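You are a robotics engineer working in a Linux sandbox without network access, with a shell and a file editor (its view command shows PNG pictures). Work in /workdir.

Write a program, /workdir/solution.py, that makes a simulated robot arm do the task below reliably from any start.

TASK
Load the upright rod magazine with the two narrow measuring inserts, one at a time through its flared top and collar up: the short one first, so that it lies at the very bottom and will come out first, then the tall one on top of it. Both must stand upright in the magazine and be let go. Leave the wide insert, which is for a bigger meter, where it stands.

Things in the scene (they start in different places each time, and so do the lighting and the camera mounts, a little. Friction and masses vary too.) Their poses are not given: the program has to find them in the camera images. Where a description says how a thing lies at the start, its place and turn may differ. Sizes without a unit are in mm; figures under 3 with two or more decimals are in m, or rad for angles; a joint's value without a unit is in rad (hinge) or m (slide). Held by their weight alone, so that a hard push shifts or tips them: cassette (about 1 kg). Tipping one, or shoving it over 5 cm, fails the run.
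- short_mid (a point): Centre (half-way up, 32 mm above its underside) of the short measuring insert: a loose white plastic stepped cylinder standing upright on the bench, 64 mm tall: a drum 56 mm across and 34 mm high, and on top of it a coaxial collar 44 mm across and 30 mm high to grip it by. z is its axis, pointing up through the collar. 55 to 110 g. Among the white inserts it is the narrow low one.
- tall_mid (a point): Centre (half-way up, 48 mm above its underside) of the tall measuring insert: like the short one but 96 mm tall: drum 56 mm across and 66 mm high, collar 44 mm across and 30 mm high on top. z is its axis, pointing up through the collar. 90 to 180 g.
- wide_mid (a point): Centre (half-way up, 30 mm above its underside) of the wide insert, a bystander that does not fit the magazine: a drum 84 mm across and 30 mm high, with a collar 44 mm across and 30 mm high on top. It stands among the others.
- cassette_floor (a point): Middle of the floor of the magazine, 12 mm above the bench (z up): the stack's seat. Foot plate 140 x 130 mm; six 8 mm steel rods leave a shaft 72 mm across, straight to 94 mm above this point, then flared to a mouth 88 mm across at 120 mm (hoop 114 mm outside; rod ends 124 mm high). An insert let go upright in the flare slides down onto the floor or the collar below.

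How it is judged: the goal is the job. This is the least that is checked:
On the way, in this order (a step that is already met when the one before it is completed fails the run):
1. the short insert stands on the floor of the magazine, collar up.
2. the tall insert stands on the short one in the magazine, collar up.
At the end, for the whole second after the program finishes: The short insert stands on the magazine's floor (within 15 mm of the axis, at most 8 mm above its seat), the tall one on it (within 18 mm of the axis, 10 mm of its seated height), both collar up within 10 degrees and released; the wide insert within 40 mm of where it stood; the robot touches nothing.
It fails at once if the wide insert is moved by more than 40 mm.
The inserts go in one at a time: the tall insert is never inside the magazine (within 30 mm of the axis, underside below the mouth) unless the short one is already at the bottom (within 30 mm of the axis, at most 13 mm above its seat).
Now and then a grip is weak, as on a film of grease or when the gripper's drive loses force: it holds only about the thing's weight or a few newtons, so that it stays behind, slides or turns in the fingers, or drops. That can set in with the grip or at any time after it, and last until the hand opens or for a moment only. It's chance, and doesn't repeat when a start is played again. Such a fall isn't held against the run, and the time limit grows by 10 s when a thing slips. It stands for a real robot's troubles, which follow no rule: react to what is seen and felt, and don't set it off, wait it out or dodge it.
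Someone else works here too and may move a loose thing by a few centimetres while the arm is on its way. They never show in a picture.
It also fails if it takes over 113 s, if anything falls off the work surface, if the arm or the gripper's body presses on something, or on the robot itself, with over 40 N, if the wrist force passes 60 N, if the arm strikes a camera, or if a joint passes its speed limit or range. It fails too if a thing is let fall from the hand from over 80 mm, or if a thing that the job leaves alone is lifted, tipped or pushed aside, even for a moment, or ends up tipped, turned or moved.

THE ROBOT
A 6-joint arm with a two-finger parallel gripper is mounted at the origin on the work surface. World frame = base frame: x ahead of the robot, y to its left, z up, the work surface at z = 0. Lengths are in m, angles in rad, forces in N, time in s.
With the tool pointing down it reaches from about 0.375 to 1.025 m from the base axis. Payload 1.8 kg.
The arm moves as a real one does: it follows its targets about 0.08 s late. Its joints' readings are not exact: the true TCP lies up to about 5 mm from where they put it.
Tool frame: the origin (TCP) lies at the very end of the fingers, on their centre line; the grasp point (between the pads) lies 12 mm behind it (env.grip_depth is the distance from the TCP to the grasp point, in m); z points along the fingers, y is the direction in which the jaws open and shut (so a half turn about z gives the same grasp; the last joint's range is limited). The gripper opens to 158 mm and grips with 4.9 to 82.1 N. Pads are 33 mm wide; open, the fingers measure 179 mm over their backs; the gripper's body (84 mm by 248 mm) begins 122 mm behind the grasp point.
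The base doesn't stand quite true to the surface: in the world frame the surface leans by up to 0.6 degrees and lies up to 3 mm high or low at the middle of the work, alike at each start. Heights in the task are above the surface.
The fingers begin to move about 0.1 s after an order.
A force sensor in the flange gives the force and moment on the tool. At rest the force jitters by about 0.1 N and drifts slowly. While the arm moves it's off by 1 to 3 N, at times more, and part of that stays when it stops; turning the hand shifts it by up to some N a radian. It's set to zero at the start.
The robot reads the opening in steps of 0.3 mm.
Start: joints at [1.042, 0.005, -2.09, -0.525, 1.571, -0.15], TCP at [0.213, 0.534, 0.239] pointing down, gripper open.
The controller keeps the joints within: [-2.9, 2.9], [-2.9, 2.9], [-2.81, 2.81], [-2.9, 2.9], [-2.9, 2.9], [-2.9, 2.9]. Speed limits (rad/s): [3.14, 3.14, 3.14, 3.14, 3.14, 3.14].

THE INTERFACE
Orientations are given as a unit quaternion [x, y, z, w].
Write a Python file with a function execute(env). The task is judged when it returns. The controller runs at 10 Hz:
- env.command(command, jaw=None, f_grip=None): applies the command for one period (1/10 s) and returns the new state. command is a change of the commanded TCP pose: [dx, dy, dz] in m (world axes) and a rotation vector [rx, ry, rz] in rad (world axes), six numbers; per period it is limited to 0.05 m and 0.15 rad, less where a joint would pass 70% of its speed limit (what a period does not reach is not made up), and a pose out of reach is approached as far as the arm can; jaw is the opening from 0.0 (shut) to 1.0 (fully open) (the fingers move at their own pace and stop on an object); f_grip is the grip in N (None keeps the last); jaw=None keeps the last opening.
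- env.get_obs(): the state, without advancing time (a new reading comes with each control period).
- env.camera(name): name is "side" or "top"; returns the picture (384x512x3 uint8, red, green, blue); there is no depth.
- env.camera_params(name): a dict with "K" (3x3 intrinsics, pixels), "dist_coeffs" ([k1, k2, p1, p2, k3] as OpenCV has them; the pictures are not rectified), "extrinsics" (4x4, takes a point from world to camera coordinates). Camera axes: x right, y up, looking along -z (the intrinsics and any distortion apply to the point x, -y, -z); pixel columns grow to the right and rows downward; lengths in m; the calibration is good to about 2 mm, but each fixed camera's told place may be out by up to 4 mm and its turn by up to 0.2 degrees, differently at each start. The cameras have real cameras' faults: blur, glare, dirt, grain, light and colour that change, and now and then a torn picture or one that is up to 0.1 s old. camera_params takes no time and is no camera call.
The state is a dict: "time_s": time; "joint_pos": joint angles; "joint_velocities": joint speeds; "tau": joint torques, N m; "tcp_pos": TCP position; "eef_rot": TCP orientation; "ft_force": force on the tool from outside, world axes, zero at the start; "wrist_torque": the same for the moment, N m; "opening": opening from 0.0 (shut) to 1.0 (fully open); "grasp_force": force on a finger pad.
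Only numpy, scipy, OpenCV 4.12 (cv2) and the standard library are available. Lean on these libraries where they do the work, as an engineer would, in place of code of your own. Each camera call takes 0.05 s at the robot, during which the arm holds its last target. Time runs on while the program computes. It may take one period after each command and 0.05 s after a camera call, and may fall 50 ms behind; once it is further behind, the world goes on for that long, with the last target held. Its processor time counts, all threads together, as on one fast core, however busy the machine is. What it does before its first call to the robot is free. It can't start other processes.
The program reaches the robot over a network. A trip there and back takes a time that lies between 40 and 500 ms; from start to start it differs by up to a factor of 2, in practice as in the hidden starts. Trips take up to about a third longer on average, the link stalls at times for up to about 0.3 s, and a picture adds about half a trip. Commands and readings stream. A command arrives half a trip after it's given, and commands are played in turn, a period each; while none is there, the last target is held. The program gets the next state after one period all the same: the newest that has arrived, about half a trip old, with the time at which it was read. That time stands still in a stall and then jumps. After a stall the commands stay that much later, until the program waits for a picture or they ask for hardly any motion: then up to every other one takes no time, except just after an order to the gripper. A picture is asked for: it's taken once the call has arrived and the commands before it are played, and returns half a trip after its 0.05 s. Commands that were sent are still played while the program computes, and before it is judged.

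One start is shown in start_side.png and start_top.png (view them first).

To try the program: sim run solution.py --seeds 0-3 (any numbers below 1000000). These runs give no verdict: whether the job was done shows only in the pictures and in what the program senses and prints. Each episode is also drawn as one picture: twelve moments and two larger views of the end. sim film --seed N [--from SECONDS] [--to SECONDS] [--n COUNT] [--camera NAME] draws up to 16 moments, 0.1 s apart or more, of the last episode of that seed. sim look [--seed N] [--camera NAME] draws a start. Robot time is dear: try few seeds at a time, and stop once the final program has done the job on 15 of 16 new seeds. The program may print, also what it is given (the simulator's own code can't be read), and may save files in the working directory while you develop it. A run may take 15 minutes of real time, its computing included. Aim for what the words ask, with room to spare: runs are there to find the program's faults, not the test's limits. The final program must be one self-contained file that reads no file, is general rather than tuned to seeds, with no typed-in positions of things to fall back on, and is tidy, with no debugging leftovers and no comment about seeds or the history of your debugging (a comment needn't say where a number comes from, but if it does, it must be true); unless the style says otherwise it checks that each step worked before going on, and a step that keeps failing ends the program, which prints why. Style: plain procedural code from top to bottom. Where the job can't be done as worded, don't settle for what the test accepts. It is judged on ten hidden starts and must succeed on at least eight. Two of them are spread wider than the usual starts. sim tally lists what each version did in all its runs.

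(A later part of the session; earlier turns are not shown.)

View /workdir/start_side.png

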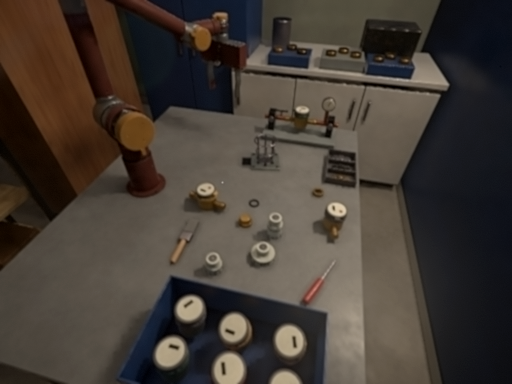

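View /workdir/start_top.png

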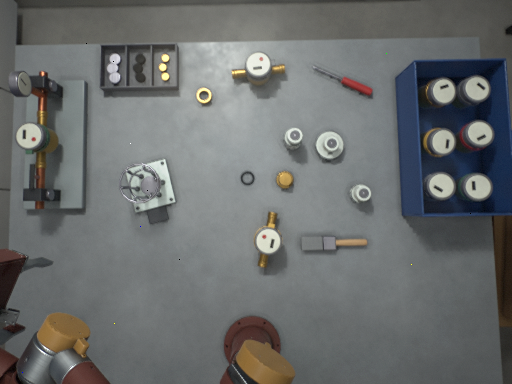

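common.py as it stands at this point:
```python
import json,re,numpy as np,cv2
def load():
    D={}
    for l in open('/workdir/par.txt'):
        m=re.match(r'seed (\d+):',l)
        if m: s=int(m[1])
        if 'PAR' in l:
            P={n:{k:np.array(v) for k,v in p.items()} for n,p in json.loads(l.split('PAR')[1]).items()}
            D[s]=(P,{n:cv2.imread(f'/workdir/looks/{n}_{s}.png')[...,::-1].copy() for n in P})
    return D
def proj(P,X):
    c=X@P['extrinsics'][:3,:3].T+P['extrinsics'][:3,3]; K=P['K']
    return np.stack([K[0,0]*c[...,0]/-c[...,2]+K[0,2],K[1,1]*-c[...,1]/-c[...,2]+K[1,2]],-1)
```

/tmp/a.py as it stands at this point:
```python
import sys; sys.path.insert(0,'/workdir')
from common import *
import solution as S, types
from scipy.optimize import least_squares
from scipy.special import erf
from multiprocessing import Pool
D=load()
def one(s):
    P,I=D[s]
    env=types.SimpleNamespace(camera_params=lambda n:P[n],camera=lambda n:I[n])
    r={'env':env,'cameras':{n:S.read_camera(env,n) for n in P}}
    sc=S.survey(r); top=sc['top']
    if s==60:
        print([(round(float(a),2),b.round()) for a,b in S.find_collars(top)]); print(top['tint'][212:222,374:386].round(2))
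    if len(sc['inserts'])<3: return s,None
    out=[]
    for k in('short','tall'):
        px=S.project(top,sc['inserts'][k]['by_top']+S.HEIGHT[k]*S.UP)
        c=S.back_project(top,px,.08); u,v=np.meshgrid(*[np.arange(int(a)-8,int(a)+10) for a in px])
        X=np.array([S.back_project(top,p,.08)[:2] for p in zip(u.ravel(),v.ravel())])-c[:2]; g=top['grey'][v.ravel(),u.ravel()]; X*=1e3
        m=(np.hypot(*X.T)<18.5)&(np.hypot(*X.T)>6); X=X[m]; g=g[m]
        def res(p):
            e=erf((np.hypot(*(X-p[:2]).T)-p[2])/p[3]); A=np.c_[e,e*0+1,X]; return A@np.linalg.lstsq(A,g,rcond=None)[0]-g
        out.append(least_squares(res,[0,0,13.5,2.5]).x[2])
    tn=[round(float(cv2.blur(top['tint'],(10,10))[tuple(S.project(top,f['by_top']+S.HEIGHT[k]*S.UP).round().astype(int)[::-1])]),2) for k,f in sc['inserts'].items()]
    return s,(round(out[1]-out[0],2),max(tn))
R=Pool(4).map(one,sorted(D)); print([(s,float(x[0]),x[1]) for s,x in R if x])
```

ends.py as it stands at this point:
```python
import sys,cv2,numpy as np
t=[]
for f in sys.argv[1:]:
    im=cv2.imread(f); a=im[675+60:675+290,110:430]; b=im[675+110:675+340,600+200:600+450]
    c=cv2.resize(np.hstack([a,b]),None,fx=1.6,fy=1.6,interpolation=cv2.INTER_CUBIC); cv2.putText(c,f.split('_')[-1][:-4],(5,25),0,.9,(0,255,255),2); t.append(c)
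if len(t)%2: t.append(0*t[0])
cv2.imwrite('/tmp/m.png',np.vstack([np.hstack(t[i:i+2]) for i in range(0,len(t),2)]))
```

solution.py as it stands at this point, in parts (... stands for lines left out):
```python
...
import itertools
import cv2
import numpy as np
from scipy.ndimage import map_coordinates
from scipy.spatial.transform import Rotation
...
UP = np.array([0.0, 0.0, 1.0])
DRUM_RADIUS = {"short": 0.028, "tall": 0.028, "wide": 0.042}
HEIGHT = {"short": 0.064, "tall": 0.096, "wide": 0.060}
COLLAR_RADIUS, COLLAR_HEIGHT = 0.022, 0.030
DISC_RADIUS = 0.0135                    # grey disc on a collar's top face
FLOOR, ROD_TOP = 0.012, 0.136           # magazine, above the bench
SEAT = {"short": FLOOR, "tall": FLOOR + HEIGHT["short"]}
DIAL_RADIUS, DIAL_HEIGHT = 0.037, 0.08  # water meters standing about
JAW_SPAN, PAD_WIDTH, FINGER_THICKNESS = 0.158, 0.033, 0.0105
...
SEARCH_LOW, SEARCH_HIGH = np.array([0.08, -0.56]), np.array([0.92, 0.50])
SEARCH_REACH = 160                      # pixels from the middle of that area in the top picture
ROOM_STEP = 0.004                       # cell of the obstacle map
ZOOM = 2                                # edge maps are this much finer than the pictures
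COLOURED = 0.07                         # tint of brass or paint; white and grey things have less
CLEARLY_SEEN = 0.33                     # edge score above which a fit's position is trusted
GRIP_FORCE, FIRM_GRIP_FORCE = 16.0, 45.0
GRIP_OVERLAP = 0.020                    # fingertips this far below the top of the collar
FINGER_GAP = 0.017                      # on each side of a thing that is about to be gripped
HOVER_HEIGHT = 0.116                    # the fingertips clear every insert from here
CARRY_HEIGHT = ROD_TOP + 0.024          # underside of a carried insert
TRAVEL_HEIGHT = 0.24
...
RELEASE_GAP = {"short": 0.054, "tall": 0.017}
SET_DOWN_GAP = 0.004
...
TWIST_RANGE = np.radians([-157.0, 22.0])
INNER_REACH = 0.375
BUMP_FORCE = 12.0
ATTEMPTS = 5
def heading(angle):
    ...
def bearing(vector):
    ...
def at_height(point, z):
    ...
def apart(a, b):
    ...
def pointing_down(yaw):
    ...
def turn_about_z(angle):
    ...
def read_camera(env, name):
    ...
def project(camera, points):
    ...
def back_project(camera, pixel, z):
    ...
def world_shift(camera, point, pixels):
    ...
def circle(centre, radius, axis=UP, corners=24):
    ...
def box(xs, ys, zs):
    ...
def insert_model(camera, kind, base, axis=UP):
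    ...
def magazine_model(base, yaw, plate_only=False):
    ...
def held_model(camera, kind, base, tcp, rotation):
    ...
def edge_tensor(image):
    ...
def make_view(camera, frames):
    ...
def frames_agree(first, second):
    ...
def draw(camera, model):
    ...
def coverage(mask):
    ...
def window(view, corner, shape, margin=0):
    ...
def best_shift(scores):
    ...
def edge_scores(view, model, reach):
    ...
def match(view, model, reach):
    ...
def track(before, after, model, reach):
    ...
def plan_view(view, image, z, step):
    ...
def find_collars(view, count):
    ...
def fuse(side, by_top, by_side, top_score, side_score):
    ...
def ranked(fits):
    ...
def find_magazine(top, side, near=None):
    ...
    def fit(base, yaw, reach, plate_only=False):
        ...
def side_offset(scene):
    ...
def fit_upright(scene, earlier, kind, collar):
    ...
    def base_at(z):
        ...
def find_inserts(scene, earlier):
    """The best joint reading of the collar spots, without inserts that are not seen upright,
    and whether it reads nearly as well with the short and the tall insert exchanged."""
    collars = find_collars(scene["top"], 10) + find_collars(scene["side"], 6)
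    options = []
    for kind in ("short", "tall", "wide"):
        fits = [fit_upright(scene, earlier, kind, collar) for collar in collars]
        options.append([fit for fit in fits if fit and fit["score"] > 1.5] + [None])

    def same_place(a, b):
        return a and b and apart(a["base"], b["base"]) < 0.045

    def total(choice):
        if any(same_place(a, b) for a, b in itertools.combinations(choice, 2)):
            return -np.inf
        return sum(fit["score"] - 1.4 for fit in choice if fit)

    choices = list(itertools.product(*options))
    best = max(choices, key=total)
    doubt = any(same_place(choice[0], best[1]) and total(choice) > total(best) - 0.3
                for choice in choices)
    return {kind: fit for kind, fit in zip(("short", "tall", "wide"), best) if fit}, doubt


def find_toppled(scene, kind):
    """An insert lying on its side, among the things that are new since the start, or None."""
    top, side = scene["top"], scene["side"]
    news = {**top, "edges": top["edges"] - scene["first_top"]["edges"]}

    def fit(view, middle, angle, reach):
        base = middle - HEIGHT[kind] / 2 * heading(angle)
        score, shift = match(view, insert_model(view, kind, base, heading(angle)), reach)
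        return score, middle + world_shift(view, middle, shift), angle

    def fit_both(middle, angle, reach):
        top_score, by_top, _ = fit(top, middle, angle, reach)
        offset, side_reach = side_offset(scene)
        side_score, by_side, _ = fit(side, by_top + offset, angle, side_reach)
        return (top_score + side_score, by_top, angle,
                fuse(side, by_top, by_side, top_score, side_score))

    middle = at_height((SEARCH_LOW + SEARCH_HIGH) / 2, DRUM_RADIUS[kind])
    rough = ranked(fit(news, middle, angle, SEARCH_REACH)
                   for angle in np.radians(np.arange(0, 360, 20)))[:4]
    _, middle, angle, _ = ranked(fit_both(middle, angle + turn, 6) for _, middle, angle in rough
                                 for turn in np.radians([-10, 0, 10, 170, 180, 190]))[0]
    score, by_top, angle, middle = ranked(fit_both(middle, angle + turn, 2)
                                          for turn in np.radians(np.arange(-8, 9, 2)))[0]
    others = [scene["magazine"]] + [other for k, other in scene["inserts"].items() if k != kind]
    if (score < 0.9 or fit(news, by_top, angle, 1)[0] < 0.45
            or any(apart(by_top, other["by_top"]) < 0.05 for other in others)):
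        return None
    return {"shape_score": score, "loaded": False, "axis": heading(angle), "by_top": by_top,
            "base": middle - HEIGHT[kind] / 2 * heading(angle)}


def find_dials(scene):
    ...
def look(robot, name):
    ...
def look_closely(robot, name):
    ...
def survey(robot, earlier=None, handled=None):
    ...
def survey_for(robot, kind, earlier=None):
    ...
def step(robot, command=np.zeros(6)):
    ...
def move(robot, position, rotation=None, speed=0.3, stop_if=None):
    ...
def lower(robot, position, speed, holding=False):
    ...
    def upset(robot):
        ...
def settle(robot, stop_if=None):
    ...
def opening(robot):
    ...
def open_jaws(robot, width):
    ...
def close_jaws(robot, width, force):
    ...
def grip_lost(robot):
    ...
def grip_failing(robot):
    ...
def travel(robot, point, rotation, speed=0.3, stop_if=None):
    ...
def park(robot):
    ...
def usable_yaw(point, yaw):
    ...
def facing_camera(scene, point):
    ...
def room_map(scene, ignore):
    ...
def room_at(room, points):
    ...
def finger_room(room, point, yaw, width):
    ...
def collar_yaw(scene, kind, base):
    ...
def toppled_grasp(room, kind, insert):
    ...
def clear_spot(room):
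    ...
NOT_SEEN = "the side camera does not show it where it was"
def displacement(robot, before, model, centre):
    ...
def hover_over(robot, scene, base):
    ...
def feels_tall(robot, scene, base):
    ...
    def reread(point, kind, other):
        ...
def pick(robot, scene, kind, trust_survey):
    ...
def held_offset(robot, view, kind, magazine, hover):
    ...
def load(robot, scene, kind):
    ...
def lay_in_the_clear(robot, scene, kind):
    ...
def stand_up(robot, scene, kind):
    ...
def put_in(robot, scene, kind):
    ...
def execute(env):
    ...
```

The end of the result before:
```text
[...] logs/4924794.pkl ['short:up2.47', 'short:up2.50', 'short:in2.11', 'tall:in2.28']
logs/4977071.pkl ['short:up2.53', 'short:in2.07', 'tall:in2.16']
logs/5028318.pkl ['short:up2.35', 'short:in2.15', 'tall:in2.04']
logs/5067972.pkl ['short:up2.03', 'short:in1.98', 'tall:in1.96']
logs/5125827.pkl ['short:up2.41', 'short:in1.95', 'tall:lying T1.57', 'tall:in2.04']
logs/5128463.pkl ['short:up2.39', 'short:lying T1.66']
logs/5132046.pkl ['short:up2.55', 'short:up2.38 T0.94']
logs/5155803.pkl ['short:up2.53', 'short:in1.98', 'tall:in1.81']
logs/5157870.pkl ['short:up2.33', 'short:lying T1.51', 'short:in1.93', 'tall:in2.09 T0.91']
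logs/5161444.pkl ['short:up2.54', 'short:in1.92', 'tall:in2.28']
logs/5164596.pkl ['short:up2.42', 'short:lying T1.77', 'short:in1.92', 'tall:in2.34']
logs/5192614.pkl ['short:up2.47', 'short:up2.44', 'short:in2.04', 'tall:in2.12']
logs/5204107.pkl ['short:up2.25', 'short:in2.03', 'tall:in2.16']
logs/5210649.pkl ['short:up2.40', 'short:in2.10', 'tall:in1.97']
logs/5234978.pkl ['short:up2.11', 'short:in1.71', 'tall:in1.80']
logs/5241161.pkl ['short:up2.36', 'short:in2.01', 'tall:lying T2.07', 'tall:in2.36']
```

```bash
cd /workdir; python3 - <<'E'
s=open('solution.py').read()
def rep(a,b):
    global s
    assert s.count(a)==1,a
    s=s.replace(a,b)
rep('score < 0.9 or fit(news','score < 1.0 or fit(news')
rep('''    options = []
    for kind in ("short", "tall", "wide"):
        fits = [fit_upright(scene, earlier, kind, collar) for collar in collars]
''','''    options = []
    for kind in ("short", "tall", "wide"):
        fits = [fit_upright(scene, earlier, kind, collar) for collar in collars]
        if earlier and kind in SEAT:
            # Glare can hide the disc, so the insert's place in the magazine is always tried.
            seated = at_height(scene["magazine"]["by_top"] + side_offset(scene)[0],
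                               SEAT[kind] + HEIGHT[kind])
            fits.append(fit_upright(scene, earlier, kind,
                                    (scene["side"], 0.45, project(scene["side"], seated))))
''')
open('solution.py','w').write(s)
E
cat > /tmp/a.py <<'E'
import sys; sys.path.insert(0,'/workdir')
from common import *
import solution as S, types, pickle, glob
from multiprocessing import Pool
D=load()
def seat(sc,k):
    p=S.at_height(sc['magazine']['by_top']+S.side_offset(sc)[0],S.SEAT[k]+S.HEIGHT[k]); return round(S.fit_upright(sc,None,k,(sc['side'],.45,S.project(sc['side'],p)))['score'],2)
def mk(P,I):
    env=types.SimpleNamespace(camera_params=lambda n:P[n],camera=lambda n:I[n])
    return S.survey({'env':env,'cameras':{n:S.read_camera(env,n) for n in P}})
def one(s):
    sc=mk(*D[s]); return seat(sc,'short'),seat(sc,'tall')
def two(f):
    L=pickle.load(open(f,'rb')); p=L['pics']; ks=[k for k in range(len(p)-2) if p[k][0]=='top' and p[k+1][0]=='side'][-2:]
    return [(seat(sc,'short'),seat(sc,'tall')) for sc in (mk(L['P'],{'top':p[k][1],'side':p[k+1][1]}) for k in ks)]
with Pool(4) as P:
    print('empty',np.percentile(P.map(one,sorted(D)),[50,95,100],axis=0).T)
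    for r in P.map(two,sorted(glob.glob('/workdir/logs/*'))): print(r)
E
OMP_NUM_THREADS=1 python3 /tmp/a.py; sim run solution.py --seeds 71; sim run solution.py --seeds 1001;  sim run solution.py --seeds 31
```

```text
empty [[1.    1.124 1.27 ]
 [1.02  1.174 1.21 ]]
[(1.63, 1.41), (1.34, 1.86)]
[(1.55, 1.01), (1.19, 1.72)]
[(1.67, 1.02), (1.19, 1.58)]
[(1.53, 1.25), (1.13, 1.5)]
[(1.57, 1.1), (1.12, 1.65)]
[(1.11, 1.17), (1.1, 1.17)]
[(1.0, 0.86), (1.0, 0.88)]
[(1.62, 1.14), (1.19, 1.51)]
[(1.46, 0.99), (1.1, 1.54)]
[(1.57, 0.89), (1.15, 1.86)]
[(1.55, 1.07), (1.12, 1.92)]
[(1.49, 1.22), (1.08, 1.69)]
[(1.59, 1.3), (1.26, 1.7)]
[(1.63, 1.06), (1.06, 1.57)]
[(1.36, 1.03), (1.09, 1.37)]
[(1.55, 1.13), (1.04, 1.91)]
seed 71: ran (74.48 s, 3.88 s of it while the program computed)
  peaks (forces smoothed over 0.04 s; joint_speed as a share of its limit): {'wrist_N': 9.21, 'joint_speed': 0.4}; upsets: ['short was moved 26 mm at 6.5 s']
  printed:
    Trouble with the short insert: the one taken for it is the tall one.
    The short insert is in the magazine.
    The tall insert is in the magazine.
seed 71 drawn, picture: /workdir/pics/film_105_71.png
1 run
seed 1001: ran (60.28 s, 1.93 s of it while the program computed)
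  peaks (forces smoothed over 0.04 s; joint_speed as a share of its limit): {'wrist_N': 6.12, 'joint_speed': 0.39}; upsets: ['short was moved 31 mm at 9.0 s']
  printed:
    The short insert is in the magazine.
    The tall insert is in the magazine.
seed 1001 drawn, picture: /workdir/pics/film_106_1001.png
1 run
seed 31: ran (72.09 s, 2.17 s of it while the program computed)
  peaks (forces smoothed over 0.04 s; joint_speed as a share of its limit): {'wrist_N': 11.64, 'joint_speed': 0.3}; upsets: ['short was moved 18 mm at 8.0 s']
  printed:
    Trouble with the short insert: the side camera does not show it where it was.
    The short insert is in the magazine.
    The tall insert is in the magazine.
seed 31 drawn, picture: /workdir/pics/film_107_31.png
1 run
```

```bash
cd /workdir; sed -i 's/(scene\["side"\], 0.45, project/(scene["side"], 0.55, project/' solution.py; python3 -m pyflakes solution.py 2>/dev/null; grep -n "print(" solution.py; sim run solution.py --seeds 2001-2008 | tee f1.txt | grep -v drawn; python3 ends.py $(grep -o '/workdir/pics/[^ ]*png' f1.txt) pics/film_105_71.png pics/film_107_31.png
```

View /tmp/m.png

```text
746:        print(f"The grip on the {kind} insert does not hold; taking it again.")
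808:        print("The magazine is not where it was expected; looking again.")
885:            print(f"The {kind} insert has toppled; standing it up.")
889:            print(f"Trouble with the {kind} insert: {trouble}.")
893:            print(f"The {kind} insert is in the magazine.")
911:        print(f"Stopped: {reason}.")
seed 2001: ran (51.39 s, 2.23 s of it while the program computed)
  peaks (forces smoothed over 0.04 s; joint_speed as a share of its limit): {'wrist_N': 6.94, 'joint_speed': 0.36}
  printed:
    The short insert is in the magazine.
    The tall insert is in the magazine.
seed 2002: ran (58.51 s, 2.31 s of it while the program computed)
  peaks (forces smoothed over 0.04 s; joint_speed as a share of its limit): {'wrist_N': 10.12, 'joint_speed': 0.26}
  printed:
    The short insert is in the magazine.
    The tall insert is in the magazine.
seed 2003: ran (53.65 s, 3.6 s of it while the program computed)
  peaks (forces smoothed over 0.04 s; joint_speed as a share of its limit): {'wrist_N': 8.35, 'joint_speed': 0.37}
  printed:
    The short insert is in the magazine.
    The tall insert is in the magazine.
seed 2004: ran (62.24 s, 2.22 s of it while the program computed)
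  peaks (forces smoothed over 0.04 s; joint_speed as a share of its limit): {'wrist_N': 11.31, 'joint_speed': 0.27}; upsets: ['short was moved 35 mm at 8.4 s']
  printed:
    The short insert is in the magazine.
    The tall insert is in the magazine.
seed 2005: ran (57.16 s, 2.18 s of it while the program computed)
  peaks (forces smoothed over 0.04 s; joint_speed as a share of its limit): {'wrist_N': 12.07, 'joint_speed': 0.34}; upsets: ['short was moved 27 mm at 8.9 s']
  printed:
    The short insert is in the magazine.
    The tall insert is in the magazine.
seed 2006: ran (57.4 s, 2.4 s of it while the program computed)
  peaks (forces smoothed over 0.04 s; joint_speed as a share of its limit): {'wrist_N': 6.79, 'joint_speed': 0.38}; upsets: ['short was moved 24 mm at 7.4 s']
  printed:
    The short insert is in the magazine.
    The tall insert is in the magazine.
seed 2007: ran (53.33 s, 2.17 s of it while the program computed)
  peaks (forces smoothed over 0.04 s; joint_speed as a share of its limit): {'wrist_N': 9.35, 'joint_speed': 0.34}; upsets: ['short was moved 34 mm at 6.6 s']
  printed:
    The short insert is in the magazine.
    The tall insert is in the magazine.
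seed 2008: ran (59.28 s, 2.35 s of it while the program computed)
  peaks (forces smoothed over 0.04 s; joint_speed as a share of its limit): {'wrist_N': 9.86, 'joint_speed': 0.36}
  printed:
    The short insert is in the magazine.
    The tall insert is in the magazine.
8 run
```

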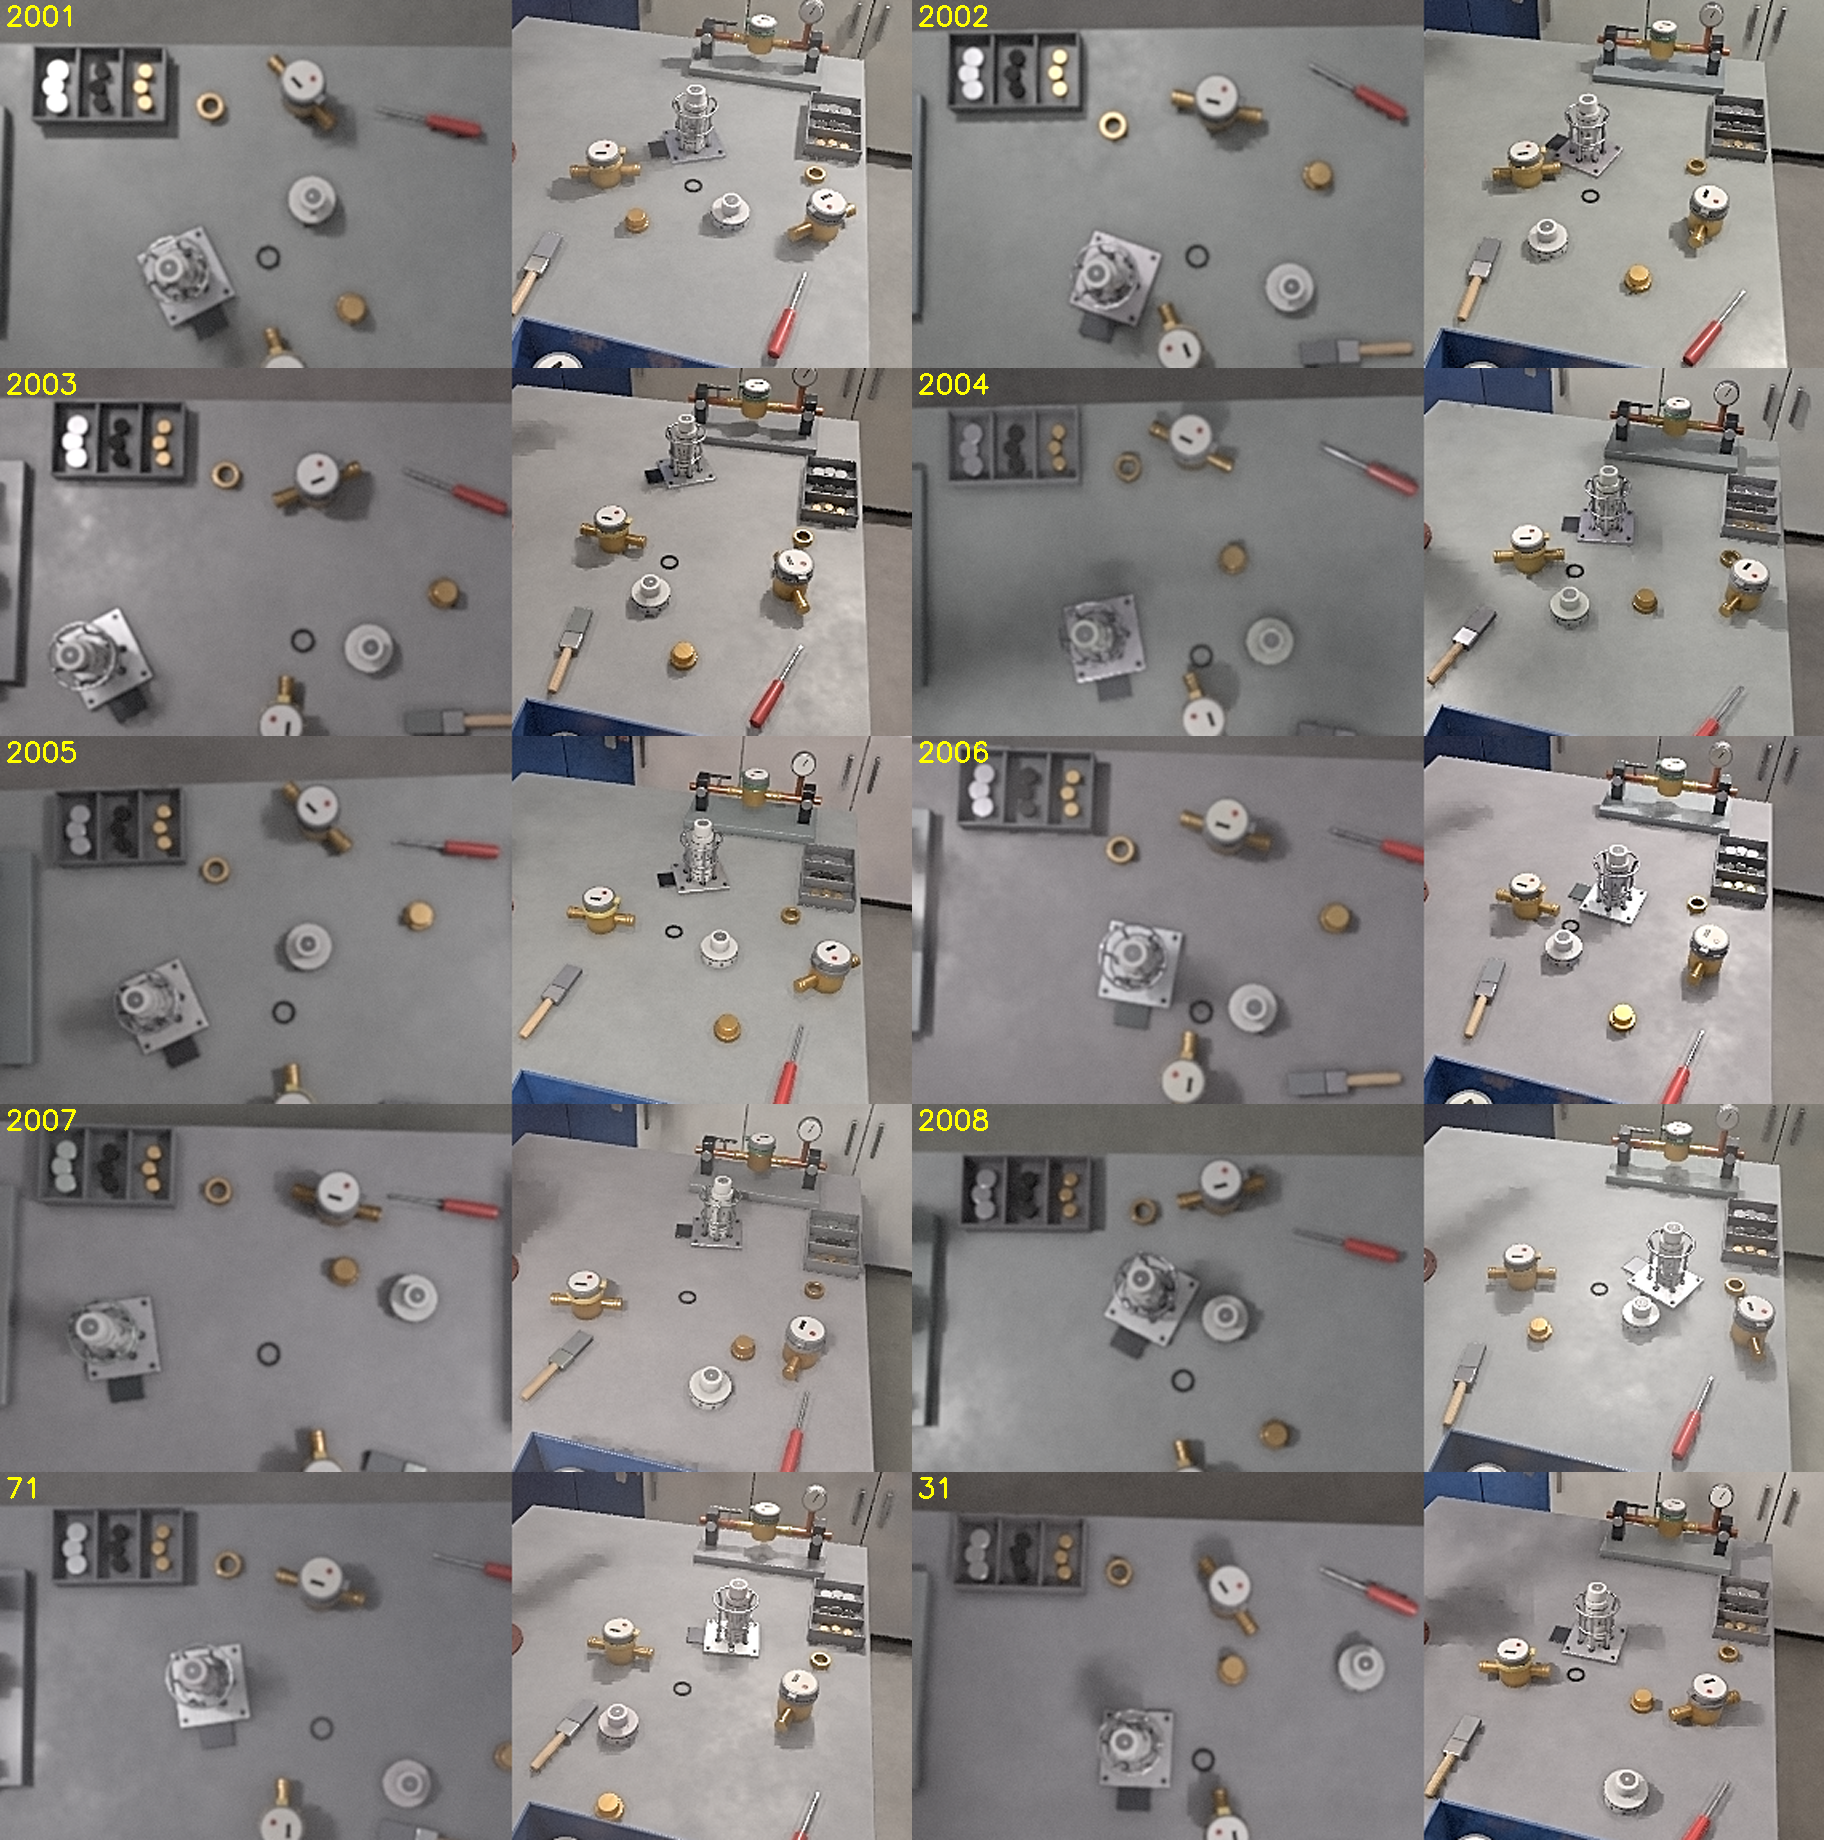

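```bash
cd /workdir; sim run solution.py --seeds 2009-2016 | tee f2.txt | grep -v drawn; python3 ends.py $(grep -o '/workdir/pics/[^ ]*png' f2.txt); sim tally | tail -5; grep '^def ' solution.py | sort | uniq -d; wc -l solution.py; grep -nE 'dbg|seed|open\(|pickle' solution.py
```

View /tmp/m.png

```text
seed 2009: ran (52.93 s, 2.17 s of it while the program computed)
  peaks (forces smoothed over 0.04 s; joint_speed as a share of its limit): {'wrist_N': 10.25, 'joint_speed': 0.29}; upsets: ['short was moved 31 mm at 6.7 s']
  printed:
    The short insert is in the magazine.
    The tall insert is in the magazine.
seed 2010: ran (52.36 s, 2.23 s of it while the program computed)
  peaks (forces smoothed over 0.04 s; joint_speed as a share of its limit): {'wrist_N': 4.28, 'joint_speed': 0.4}
  printed:
    The short insert is in the magazine.
    The tall insert is in the magazine.
seed 2011: ran (56.31 s, 2.43 s of it while the program computed)
  peaks (forces smoothed over 0.04 s; joint_speed as a share of its limit): {'wrist_N': 4.99, 'joint_speed': 0.26}; upsets: ['short was moved 30 mm at 9.1 s']
  printed:
    The short insert is in the magazine.
    The tall insert is in the magazine.
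seed 2012: ran (51.5 s, 2.23 s of it while the program computed)
  peaks (forces smoothed over 0.04 s; joint_speed as a share of its limit): {'wrist_N': 12.51, 'joint_speed': 0.46}
  printed:
    The short insert is in the magazine.
    The tall insert is in the magazine.
seed 2013: ran (55.81 s, 2.12 s of it while the program computed)
  peaks (forces smoothed over 0.04 s; joint_speed as a share of its limit): {'wrist_N': 8.26, 'joint_speed': 0.4}; upsets: ['short was moved 24 mm at 7.5 s']
  printed:
    The short insert is in the magazine.
    The tall insert is in the magazine.
seed 2014: ran (55.43 s, 2.77 s of it while the program computed)
  peaks (forces smoothed over 0.04 s; joint_speed as a share of its limit): {'wrist_N': 10.23, 'joint_speed': 0.26}; upsets: ['short was moved 28 mm at 6.9 s']
  printed:
    The short insert is in the magazine.
    The tall insert is in the magazine.
seed 2015: ran (53.1 s, 2.0 s of it while the program computed)
  peaks (forces smoothed over 0.04 s; joint_speed as a share of its limit): {'wrist_N': 8.81, 'joint_speed': 0.35}; upsets: ['short was moved 31 mm at 6.6 s']
  printed:
    The short insert is in the magazine.
    The tall insert is in the magazine.
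seed 2016: ran (55.91 s, 2.83 s of it while the program computed)
  peaks (forces smoothed over 0.04 s; joint_speed as a share of its limit): {'wrist_N': 8.13, 'joint_speed': 0.27}; upsets: ['short was moved 34 mm at 8.3 s']
  printed:
    The short insert is in the magazine.
    The tall insert is in the magazine.
8 run
version 9, dev2.py: 1 runs, on seeds 19; peak wrist force 8 N, highest fall 119 mm, largest shift of a thing to be left alone 0 mm
version 10, dev2.py: 1 runs, on seeds 17; peak wrist force 10 N, highest fall 33 mm, largest shift of a thing to be left alone 0 mm
version 11, solution.py: 8 runs, on seeds 1001-1008; peak wrist force 12 N, highest fall 40 mm, largest shift of a thing to be left alone 0 mm
version 12, solution.py: 3 runs, on seeds 31,71,1001; peak wrist force 12 N, highest fall 38 mm, largest shift of a thing to be left alone 0 mm
version 13, solution.py as it stands: 16 runs, on seeds 2001-2016; peak wrist force 12 N, highest fall 40 mm, largest shift of a thing to be left alone 0 mm
911 solution.py
```

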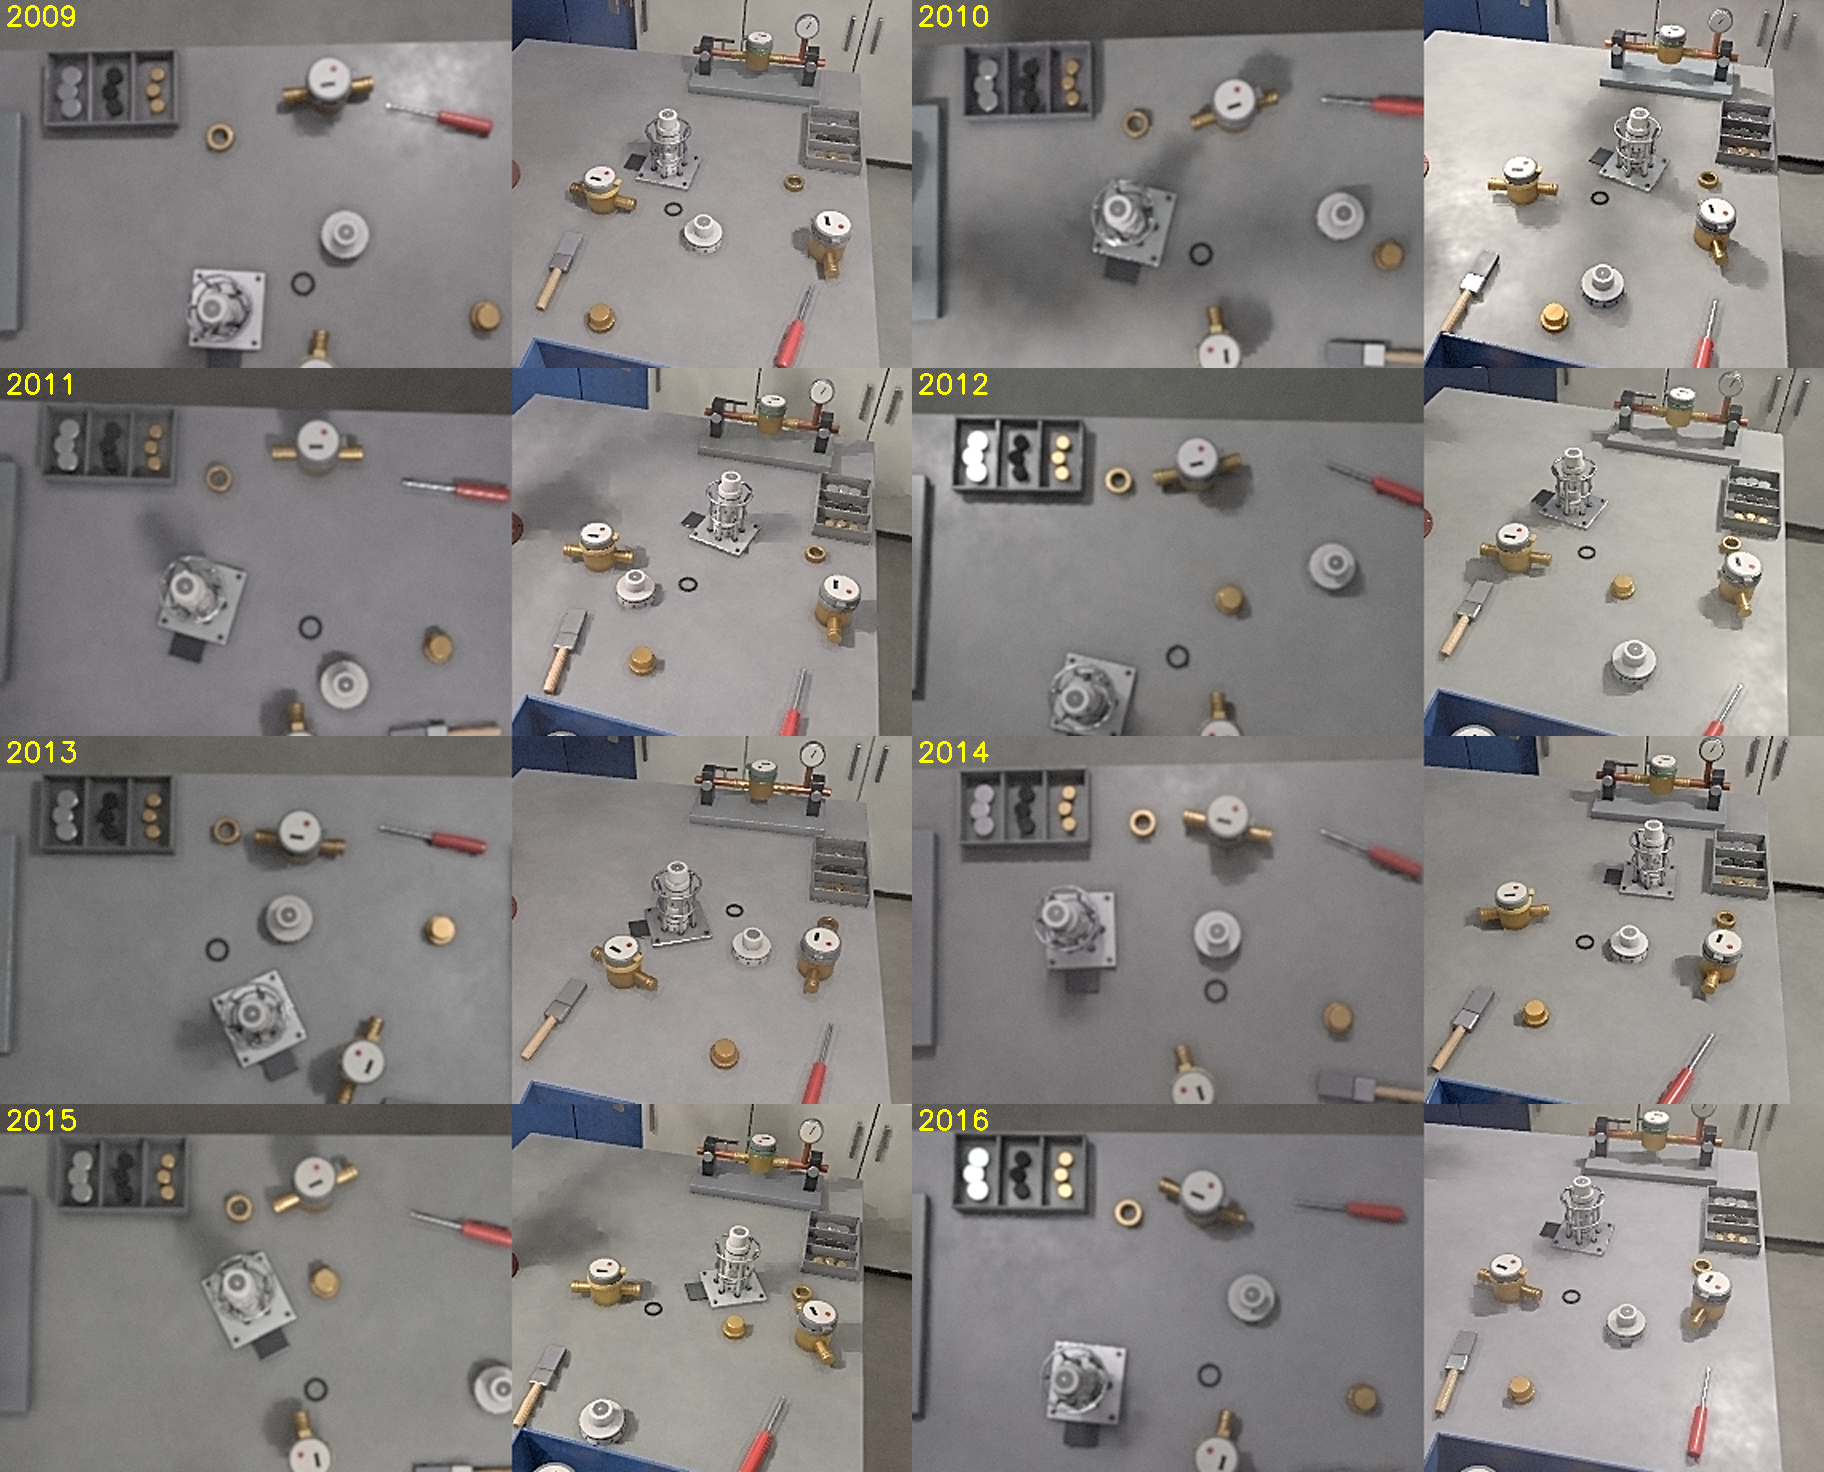

